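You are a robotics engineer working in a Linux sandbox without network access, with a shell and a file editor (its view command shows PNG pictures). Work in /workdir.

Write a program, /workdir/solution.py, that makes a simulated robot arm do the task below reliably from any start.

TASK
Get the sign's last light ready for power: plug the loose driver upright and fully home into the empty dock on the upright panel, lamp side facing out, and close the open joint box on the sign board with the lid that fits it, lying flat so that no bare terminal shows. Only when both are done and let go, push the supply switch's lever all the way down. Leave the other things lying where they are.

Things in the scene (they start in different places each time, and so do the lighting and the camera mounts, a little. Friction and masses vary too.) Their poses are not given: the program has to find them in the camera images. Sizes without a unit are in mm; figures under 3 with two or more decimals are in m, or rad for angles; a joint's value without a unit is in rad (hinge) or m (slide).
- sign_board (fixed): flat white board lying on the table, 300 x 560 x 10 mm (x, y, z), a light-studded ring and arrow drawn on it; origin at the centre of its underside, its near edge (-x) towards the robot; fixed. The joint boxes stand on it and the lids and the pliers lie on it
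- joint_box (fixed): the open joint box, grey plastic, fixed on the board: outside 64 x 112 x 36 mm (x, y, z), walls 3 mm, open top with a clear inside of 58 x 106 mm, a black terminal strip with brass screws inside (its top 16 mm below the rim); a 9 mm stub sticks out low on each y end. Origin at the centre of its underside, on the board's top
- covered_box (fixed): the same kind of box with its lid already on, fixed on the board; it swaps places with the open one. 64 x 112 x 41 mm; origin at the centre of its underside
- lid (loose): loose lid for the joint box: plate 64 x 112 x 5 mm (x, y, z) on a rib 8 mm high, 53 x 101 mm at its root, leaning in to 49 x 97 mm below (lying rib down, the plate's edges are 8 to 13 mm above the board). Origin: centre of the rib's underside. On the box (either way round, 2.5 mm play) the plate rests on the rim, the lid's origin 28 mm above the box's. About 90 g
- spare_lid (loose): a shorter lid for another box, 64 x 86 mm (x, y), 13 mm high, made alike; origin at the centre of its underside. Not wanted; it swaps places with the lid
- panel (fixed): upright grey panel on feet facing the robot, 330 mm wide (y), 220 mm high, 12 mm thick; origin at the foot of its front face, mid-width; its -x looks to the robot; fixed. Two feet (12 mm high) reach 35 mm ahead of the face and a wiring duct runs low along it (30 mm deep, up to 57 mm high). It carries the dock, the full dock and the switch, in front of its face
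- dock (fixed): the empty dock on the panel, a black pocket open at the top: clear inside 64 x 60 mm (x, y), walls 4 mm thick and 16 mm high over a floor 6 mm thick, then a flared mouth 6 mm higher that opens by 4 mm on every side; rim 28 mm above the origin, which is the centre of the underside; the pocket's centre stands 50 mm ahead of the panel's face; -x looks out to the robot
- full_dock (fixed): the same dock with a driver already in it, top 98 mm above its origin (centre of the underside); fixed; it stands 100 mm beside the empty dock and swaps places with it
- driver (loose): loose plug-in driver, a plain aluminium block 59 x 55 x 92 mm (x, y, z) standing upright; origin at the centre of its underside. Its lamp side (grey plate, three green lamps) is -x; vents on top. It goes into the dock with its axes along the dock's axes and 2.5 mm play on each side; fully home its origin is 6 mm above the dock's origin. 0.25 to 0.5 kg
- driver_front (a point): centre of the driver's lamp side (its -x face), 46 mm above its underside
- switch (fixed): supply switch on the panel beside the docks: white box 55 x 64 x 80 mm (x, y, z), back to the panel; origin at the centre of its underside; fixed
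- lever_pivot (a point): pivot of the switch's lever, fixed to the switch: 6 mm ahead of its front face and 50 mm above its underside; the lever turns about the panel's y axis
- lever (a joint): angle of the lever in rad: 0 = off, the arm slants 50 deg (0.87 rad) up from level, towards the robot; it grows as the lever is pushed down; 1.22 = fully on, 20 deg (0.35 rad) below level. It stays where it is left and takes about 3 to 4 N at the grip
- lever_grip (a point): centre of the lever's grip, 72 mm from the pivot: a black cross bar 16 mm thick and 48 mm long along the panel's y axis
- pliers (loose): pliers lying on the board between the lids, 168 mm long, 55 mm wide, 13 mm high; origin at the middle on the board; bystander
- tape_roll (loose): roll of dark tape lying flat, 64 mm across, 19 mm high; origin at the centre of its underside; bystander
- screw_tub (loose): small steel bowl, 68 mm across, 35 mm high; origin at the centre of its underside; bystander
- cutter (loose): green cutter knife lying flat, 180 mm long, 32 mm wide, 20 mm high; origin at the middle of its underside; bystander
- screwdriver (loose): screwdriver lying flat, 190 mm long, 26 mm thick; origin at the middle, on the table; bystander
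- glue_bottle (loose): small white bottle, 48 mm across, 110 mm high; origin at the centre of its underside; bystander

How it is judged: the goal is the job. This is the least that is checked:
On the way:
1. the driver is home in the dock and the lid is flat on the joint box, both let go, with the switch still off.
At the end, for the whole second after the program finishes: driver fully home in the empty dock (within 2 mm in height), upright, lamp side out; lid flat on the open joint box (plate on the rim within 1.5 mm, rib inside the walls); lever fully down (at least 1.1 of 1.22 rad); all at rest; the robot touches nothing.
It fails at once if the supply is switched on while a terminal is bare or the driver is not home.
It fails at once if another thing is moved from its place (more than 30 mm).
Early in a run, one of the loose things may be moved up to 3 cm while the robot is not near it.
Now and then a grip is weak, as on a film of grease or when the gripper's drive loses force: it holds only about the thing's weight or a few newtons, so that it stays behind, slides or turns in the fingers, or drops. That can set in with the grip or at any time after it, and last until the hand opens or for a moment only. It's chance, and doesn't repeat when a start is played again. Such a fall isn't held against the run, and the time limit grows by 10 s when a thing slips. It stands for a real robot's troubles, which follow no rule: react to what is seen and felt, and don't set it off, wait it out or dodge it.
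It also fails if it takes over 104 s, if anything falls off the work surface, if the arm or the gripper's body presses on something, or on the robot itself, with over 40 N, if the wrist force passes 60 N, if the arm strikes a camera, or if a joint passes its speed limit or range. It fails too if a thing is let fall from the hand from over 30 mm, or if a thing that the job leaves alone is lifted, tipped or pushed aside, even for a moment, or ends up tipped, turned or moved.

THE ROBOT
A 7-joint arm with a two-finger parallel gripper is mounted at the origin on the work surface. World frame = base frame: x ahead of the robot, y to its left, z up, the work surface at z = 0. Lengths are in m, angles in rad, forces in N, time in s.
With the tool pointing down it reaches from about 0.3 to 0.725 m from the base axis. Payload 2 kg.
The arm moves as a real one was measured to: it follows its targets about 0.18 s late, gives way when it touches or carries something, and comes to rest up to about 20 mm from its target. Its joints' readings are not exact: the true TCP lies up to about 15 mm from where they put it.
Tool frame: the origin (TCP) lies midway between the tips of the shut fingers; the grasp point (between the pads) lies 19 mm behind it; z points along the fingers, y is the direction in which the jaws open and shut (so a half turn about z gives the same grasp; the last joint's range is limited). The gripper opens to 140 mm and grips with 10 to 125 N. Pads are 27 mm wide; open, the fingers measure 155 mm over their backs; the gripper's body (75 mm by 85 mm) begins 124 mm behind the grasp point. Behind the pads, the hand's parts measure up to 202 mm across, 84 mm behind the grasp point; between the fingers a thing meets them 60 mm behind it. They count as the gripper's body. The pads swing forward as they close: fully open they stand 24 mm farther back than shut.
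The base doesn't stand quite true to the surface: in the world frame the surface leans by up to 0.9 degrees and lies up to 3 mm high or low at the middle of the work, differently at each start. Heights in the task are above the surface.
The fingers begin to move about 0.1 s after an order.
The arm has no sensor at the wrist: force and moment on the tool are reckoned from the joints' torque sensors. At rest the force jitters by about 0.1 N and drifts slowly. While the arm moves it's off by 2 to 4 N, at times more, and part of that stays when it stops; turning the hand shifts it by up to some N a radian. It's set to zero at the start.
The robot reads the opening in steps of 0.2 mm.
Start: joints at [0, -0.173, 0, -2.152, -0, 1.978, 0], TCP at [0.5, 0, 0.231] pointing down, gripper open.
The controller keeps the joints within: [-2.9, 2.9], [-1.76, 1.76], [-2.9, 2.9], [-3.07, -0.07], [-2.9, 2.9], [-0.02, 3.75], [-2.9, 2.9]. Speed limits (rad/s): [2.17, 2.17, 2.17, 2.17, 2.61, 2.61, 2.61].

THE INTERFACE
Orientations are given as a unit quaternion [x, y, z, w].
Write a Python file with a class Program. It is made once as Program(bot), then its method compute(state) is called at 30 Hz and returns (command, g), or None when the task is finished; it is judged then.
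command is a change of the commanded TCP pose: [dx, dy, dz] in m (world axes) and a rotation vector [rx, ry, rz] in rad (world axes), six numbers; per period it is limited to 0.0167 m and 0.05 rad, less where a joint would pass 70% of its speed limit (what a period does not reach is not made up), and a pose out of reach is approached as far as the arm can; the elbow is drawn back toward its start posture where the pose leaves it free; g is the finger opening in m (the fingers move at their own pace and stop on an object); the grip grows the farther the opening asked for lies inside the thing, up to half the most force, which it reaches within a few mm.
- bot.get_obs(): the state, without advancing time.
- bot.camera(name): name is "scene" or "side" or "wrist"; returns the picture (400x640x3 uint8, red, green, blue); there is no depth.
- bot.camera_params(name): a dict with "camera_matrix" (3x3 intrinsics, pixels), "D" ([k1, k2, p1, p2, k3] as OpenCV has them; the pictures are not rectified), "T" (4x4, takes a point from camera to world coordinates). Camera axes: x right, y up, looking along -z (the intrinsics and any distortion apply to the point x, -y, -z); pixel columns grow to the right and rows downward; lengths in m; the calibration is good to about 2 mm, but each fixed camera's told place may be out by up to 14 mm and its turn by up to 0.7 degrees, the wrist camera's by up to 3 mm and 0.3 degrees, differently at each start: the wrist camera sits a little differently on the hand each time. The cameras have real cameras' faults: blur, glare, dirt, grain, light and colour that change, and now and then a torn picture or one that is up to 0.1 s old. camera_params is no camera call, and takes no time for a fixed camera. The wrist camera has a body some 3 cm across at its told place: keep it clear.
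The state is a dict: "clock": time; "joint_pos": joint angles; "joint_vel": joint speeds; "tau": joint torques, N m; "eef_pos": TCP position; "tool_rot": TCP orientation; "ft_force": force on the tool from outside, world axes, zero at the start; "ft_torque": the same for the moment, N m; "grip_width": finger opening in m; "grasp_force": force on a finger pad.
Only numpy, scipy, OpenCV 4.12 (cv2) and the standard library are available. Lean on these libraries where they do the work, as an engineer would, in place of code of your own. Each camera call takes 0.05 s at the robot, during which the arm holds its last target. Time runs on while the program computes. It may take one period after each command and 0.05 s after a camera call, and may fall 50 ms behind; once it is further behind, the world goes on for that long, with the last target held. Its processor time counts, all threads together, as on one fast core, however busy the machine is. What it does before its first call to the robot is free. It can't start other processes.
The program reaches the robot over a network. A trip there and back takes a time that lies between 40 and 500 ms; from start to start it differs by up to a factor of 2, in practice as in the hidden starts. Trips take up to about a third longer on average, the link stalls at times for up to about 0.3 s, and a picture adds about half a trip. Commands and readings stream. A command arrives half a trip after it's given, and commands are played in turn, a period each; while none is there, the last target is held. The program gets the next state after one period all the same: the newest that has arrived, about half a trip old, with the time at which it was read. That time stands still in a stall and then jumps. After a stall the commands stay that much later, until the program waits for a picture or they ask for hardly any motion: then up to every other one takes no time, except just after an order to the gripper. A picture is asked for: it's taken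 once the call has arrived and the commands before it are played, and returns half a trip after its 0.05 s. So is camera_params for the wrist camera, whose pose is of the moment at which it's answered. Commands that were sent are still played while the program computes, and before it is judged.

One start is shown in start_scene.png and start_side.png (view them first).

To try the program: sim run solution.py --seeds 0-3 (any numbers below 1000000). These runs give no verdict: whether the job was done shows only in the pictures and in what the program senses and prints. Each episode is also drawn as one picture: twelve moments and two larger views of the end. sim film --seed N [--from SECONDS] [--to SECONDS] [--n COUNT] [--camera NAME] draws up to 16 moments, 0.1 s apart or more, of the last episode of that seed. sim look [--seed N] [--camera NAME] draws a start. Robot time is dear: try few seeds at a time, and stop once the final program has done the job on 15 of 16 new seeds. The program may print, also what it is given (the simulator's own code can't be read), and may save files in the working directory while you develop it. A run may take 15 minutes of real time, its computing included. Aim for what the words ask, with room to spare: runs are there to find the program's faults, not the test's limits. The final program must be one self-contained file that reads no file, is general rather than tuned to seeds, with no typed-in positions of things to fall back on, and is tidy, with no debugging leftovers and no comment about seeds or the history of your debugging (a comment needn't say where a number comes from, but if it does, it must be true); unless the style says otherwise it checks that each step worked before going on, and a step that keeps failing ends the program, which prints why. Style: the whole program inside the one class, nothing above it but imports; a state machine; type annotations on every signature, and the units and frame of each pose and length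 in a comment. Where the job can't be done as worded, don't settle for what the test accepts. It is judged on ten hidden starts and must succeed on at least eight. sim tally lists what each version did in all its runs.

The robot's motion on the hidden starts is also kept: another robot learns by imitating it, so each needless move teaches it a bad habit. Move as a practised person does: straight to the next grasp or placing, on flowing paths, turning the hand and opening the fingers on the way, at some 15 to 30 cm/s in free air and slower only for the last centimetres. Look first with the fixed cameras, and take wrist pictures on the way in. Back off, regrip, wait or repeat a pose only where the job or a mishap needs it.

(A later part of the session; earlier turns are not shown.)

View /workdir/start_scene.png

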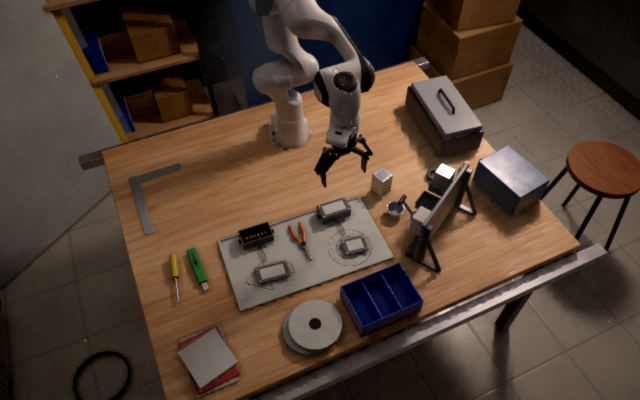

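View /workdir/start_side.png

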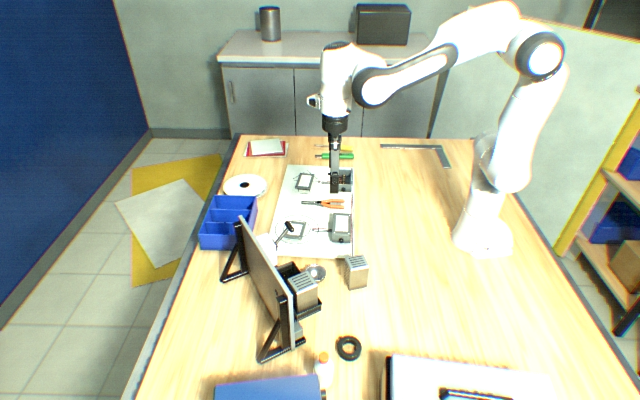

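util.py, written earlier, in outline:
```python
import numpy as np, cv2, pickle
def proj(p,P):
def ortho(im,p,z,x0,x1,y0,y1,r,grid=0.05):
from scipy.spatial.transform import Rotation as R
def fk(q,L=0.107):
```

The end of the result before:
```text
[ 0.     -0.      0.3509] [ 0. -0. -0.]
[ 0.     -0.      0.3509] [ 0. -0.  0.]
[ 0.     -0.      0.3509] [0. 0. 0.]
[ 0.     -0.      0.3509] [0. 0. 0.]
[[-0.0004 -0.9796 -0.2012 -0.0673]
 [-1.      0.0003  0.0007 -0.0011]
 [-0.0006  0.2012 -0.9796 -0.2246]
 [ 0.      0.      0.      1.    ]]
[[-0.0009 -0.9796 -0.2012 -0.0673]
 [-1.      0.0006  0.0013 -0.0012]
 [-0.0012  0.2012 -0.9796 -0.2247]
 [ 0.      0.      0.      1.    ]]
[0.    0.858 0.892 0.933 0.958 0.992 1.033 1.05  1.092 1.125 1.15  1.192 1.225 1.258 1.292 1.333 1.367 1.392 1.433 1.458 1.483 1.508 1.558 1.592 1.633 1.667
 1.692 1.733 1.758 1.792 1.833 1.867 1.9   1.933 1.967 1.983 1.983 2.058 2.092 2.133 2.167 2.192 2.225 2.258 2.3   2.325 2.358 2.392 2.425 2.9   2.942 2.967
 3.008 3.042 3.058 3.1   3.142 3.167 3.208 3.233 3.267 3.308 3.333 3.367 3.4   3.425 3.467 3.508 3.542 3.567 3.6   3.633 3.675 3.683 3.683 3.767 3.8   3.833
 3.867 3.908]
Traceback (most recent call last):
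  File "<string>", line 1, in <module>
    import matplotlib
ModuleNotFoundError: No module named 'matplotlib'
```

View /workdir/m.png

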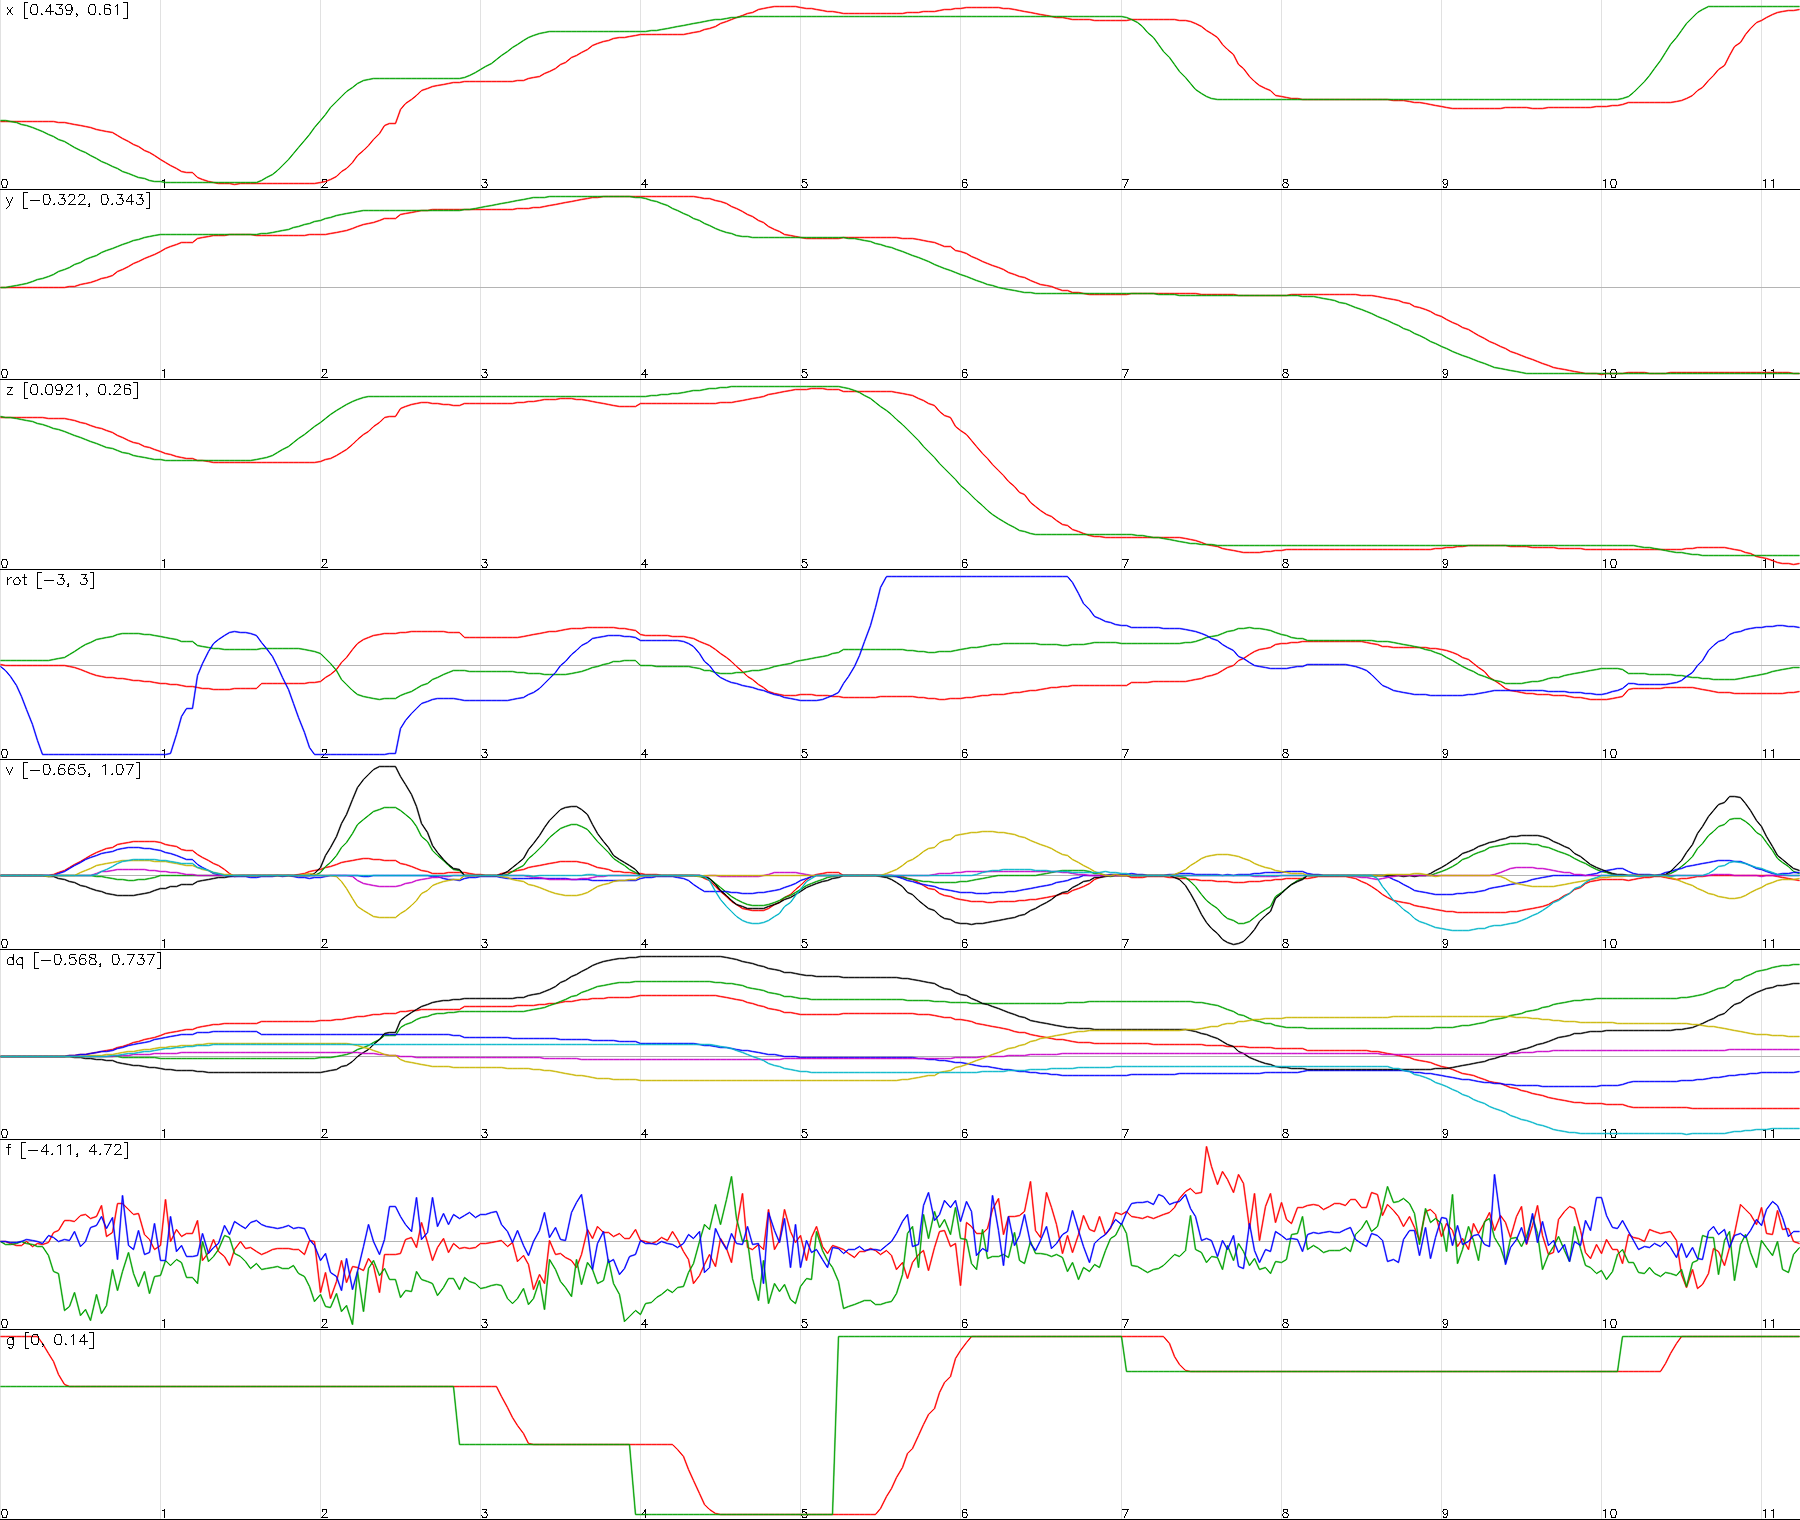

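```bash
cd /workdir; cat > a2.py <<'E'
from util import *
from scipy.optimize import least_squares
log,pics=pickle.load(open('data/s1_1.pkl','rb'))
Q=np.array([l[0]['joint_pos'] for l in log]);t=np.arange(len(log))/30
q0=np.array([0,-.173,0,-2.152,0,1.978,0]);print(fk(q0,.3509)[0])
pi={p['i']:p['st']['clock']-p['st0']['clock'] for p in pics[3:]}
def ik(k,extra=False):
    q=q0.copy();out=[]
    for i,l in enumerate(log):
        for rep in range(1+(int(pi.get(i,0)*30) if extra else 0)):
          for it in range(2):
            p,Rm,J=fk(q,.3509);e=np.r_[l[1]-p,(R.from_quat(l[2])*R.from_matrix(Rm).inv()).as_rotvec()]
            Jp=np.linalg.pinv(J);q=q+Jp@e+(k*(np.eye(7)-Jp@J)@(q0-q) if it==0 else 0)
        out.append(q)
    return np.array(out)
def lag(X,d=6,a=.2):
    o=X.copy()
    for i in range(1,len(X)): o[i]=o[i-1]+a*(X[max(i-d,0)]-o[i-1])
    return o
for ex in (0,1):
 for k in (0.01,.02,.03,.05,.1,.2,.4):
    D=ik(k,ex);print(ex,k,np.std(Q-lag(D),0))
D=ik(.1,1);Dl=lag(D,6,.25)
plot([(f'q{j+1}',t,np.c_[(Q-Dl)[:,j].clip(-.04,.04),np.gradient(Q[:,j]).clip(-.002,.002)*5]) for j in range(7)],'m.png')
E
python3 a2.py
```

View /workdir/m.png

```text
[0.4997 0.     0.2308]
0 0.01 [0.0625 0.0303 0.0714 0.0398 0.0305 0.0248 0.0226]
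0 0.02 [0.0561 0.0302 0.0639 0.0398 0.028  0.0247 0.0216]
0 0.03 [0.0527 0.0301 0.0597 0.0398 0.0264 0.0247 0.021 ]
0 0.05 [0.0498 0.03   0.056  0.0398 0.0244 0.0246 0.0204]
0 0.1 [0.0477 0.0298 0.0534 0.0398 0.0226 0.0245 0.0198]
0 0.2 [0.0468 0.0297 0.0522 0.0398 0.0215 0.0245 0.0195]
0 0.4 [0.0463 0.0297 0.0517 0.0398 0.021  0.0245 0.0193]
1 0.01 [0.0613 0.0303 0.0701 0.0398 0.0302 0.0248 0.0225]
1 0.02 [0.055  0.0302 0.0625 0.0398 0.0276 0.0247 0.0214]
1 0.03 [0.052  0.0301 0.0587 0.0398 0.0259 0.0246 0.0209]
1 0.05 [0.0495 0.03   0.0556 0.0398 0.0242 0.0246 0.0204]
1 0.1 [0.0477 0.0298 0.0533 0.0398 0.0225 0.0245 0.0198]
1 0.2 [0.0468 0.0297 0.0522 0.0398 0.0215 0.0245 0.0195]
1 0.4 [0.0463 0.0297 0.0517 0.0398 0.021  0.0245 0.0193]
```

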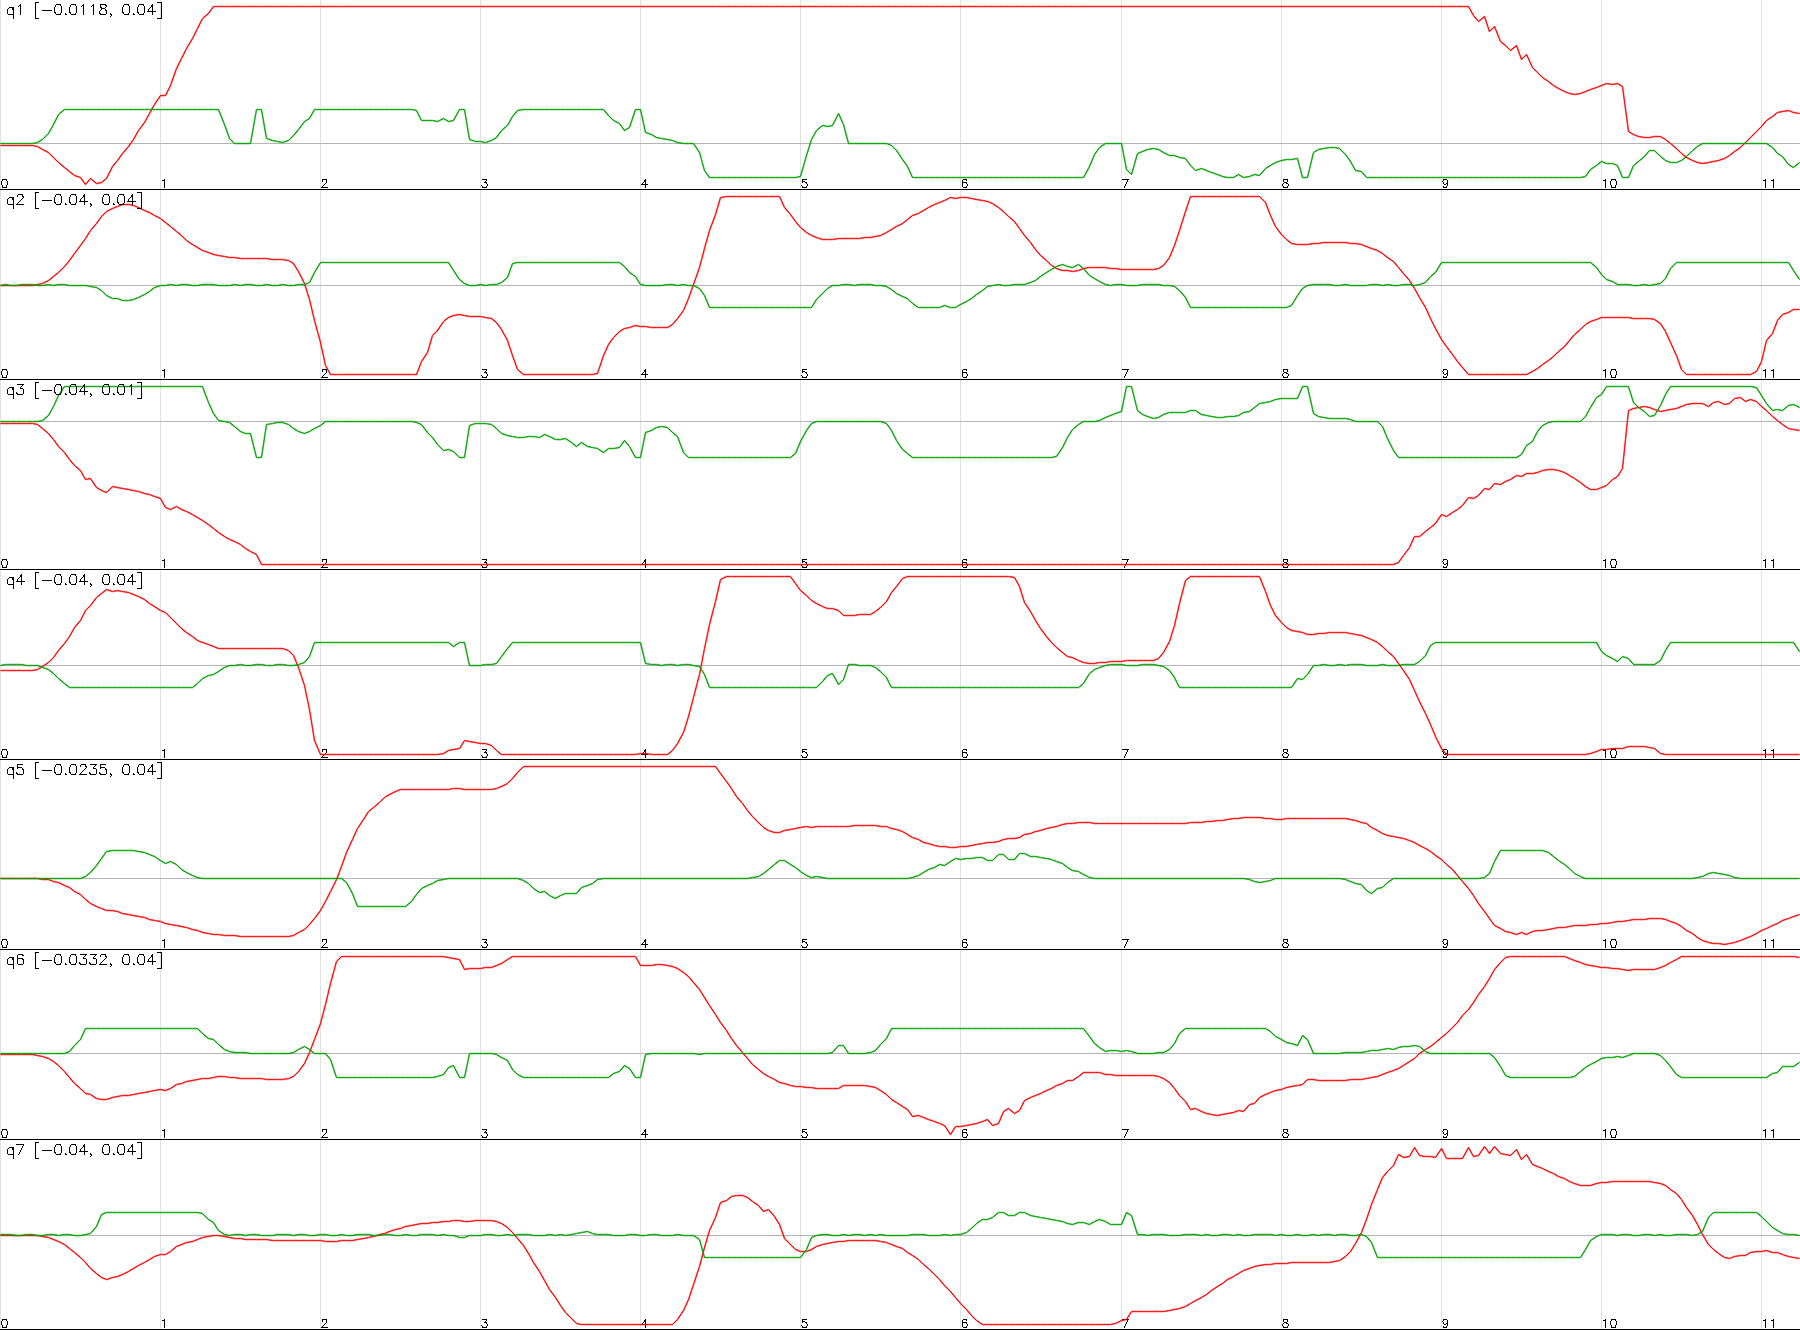

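```bash
cd /workdir; cat > a3.py <<'E'
from util import *
from scipy.optimize import least_squares
import sys
log,pics=pickle.load(open('data/s1_1.pkl','rb'))
clk=np.array([l[0]['clock'] for l in log]);Q=np.array([l[0]['joint_pos'] for l in log])
q0=np.array([0,-.173,0,-2.152,0,1.978,0])
# issue time of command i ~ clock + const within each segment
seg=[1]+[p['i'] for p in pics[3:-2]]+[len(log)]
ti=np.zeros(len(log))
for a,b in zip(seg[:-1],seg[1:]):
    if b>a: k=np.arange(a,b);ti[a:b]=k/30+np.percentile(clk[a:b]-k/30,70)
ti[0]=ti[1]-1/30
C=np.array([l[1] for l in log]);Cq=np.array([l[2] for l in log])
T=np.arange(ti[0],ti[-1],1/30);idx=np.searchsorted(ti,T+1e-6)-1
Ci=np.c_[[np.interp(T,ti,C[:,k]) for k in range(3)]].T
rv=(R.from_quat(Cq)*R.from_quat([1,0,0,0]).inv()).as_rotvec()[:,2];Ry=(R.from_euler('z',np.interp(T,ti,rv))*R.from_quat([1,0,0,0])).as_matrix()
Qm=np.c_[[np.interp(T,clk,Q[:,k]) for k in range(7)]].T
Js=np.array([fk(q,.3509)[2] for q in Qm]);Jf=np.array([fk(q,.107)[2] for q in Qm])
from functools import lru_cache
@lru_cache(None)
def ik(k3,ko):
    q=q0.copy();out=[];w=np.array([ko,ko,k3,ko,ko,ko,ko])
    for i in range(len(T)):
        for it in range(2):
            p,Rm,J=fk(q,.3509);e=np.r_[Ci[i]-p,cv2.Rodrigues(Ry[i]@Rm.T)[0][:,0]]
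            Jp=np.linalg.pinv(J);q=q+Jp@e+((np.eye(7)-Jp@J)@(w*(q0-q)) if it==0 else 0)
        out.append(q)
    return np.array(out)
def sim(x,JJ):
    D=ik(x[0],x[1]);D=np.c_[[np.interp(T-x[2],T,D[:,k]) for k in range(7)]].T
    f=x[3:10];Kq=np.diag([40,30,50,25,35,25,10.])*x[10];Kx=np.diag([750*x[11]]*3+[15*x[12]]*3);Dq=np.diag([4,6,5,5,3,2,1.])*x[13];Dx=np.diag([37]*3+[2]*3)*x[14]
    q=Qm[0].copy();o=[];dt=1/30;v=np.zeros(7)
    for i in range(len(T)):
        J=JJ[i];K=Kq+J.T@Kx@J;A=Dq+J.T@Dx@J+K*dt;b=K@(D[i]-q)
        for it in range(8):
            for j in range(7):
                r=b[j]-A[j]@v+A[j,j]*v[j];v[j]=(max(r-f[j],0)+min(r+f[j],0))/A[j,j]
        q=q+v*dt;o.append(q)
    return np.array(o)
def res(x,JJ):
    e=sim(x,JJ)-Qm;c=np.einsum('nij,nj->ni',Js,e);return np.c_[e*.1,c[:,:3],c[:,3:]*.2].ravel()*1e3
for nm,JJ in (('flange',Jf),('tcp',Js)):
    x=np.r_[.06,0.0,.15,.8,.8,.8,.8,.5,.4,.4,1,1,1,1,1]
    r=least_squares(res,x,args=(JJ,),diff_step=1e-3,x_scale=np.abs(x)+.02,loss='soft_l1',max_nfev=20)
    print(nm,r.cost,r.x,r.fun.reshape(-1,13).std(0),flush=True)
    e=r.fun.reshape(-1,13);plot([('q',T,e[:,:7]*10),('p',T,e[:,7:10]),('r',T,e[:,10:]*5),('q3',T,np.c_[Qm[:,2],sim(r.x,JJ)[:,2]])],f'm_{nm}.png')
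E
time python3 a3.py
```

```text
flange 2990.30313443172 [ 0.0206 -0.0001  0.2997  0.204   1.2761  0.3747  0.8661  0.9379  0.5051  0.4425  1.135   0.6494  0.9425  0.8219  0.2871] [0.629  0.3845 0.5203 0.3026 0.1964 0.5534 0.4383 1.4033 1.8308 2.0233 0.3682 0.5327 0.6592]
tcp 3730.2052880759 [ 0.0191 -0.0006  0.3239 -2.5861  1.8243  0.126   1.391   2.6805  1.2263  1.0504  2.4715  0.6391  2.4878  1.1607  0.0104] [0.7467 0.3641 0.7245 0.4843 0.2775 0.6341 0.4823 1.8656 2.3994 2.2146 0.3944 0.807  0.9655]
/workdir/a3.py:37: RuntimeWarning: overflow encountered in scalar add
  r=b[j]-A[j]@v+A[j,j]*v[j];v[j]=(max(r-f[j],0)+min(r+f[j],0))/A[j,j]
/workdir/a3.py:37: RuntimeWarning: invalid value encountered in matmul
  r=b[j]-A[j]@v+A[j,j]*v[j];v[j]=(max(r-f[j],0)+min(r+f[j],0))/A[j,j]

real	1m6.295s
user	1m16.338s
sys	0m0.188s
```

View /workdir/m_flange.png

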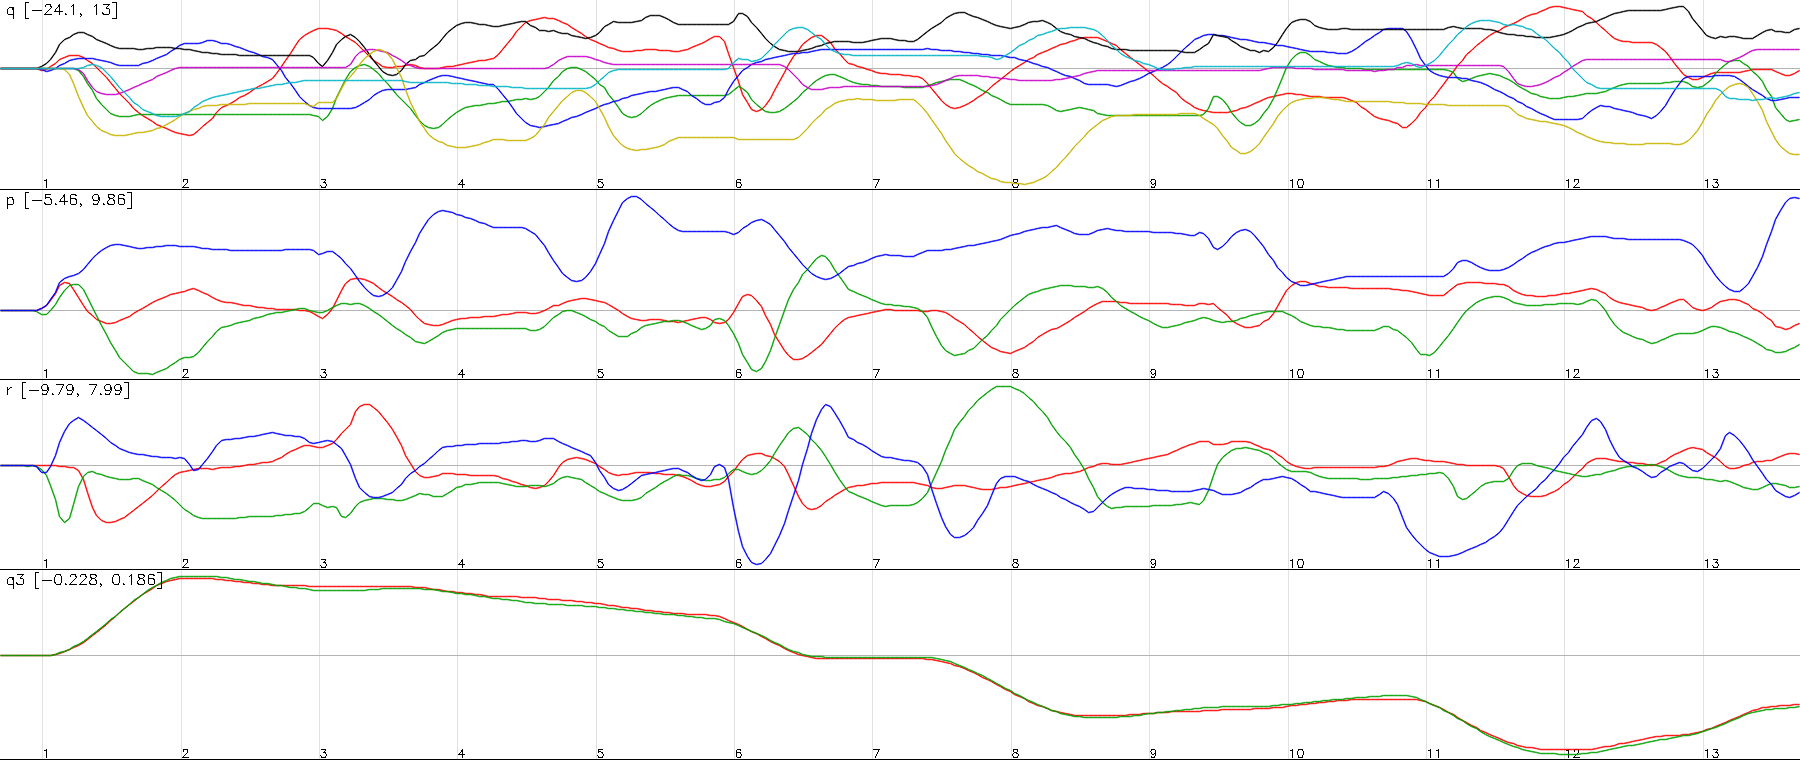

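```bash
cd /workdir; python3 - <<'E'
s=open('a3.py').read()
s=s.replace("b=K@(D[i]-q)","b=K@(D[i]-q)-Jf[i][2]*x[15]+np.r_[0,x[16],0,x[17],0,x[18],0]-M*(0)")
s=s.replace("q=Qm[0].copy();o=[]","M=0;q=Qm[0].copy();o=[]")
s=s.replace("(('flange',Jf),('tcp',Js))","(('flange',Jf),)").replace("x=np.r_[.06,0.0,.15,.8,.8,.8,.8,.5,.4,.4,1,1,1,1,1]","x=np.r_[.02,0.001,.26,.4,1.1,.4,.8,.9,.5,.4,1,1,1,1,1,3,.1,.1,.1]").replace("max_nfev=20","max_nfev=30,bounds=(np.r_[0,-.1,0,[0]*12,[-20]*4],np.inf)")
open('a3.py','w').write(s)
E
OMP_NUM_THREADS=1 python3 a3.py
```

View /workdir/m_flange.png

```text
flange 1215.8449937159453 [ 0.0208 -0.0001  0.2957  0.3717  1.385   0.4755  1.2626  1.1333  0.7218  0.4988  1.4644  0.6513  0.918   0.9875  0.3038  4.4673 -0.6909  0.468   0.5869] [0.6286 0.4202 0.5073 0.2803 0.1961 0.3853 0.4212 1.0952 1.8905 1.6896 0.3216 0.4282 0.6585]
```

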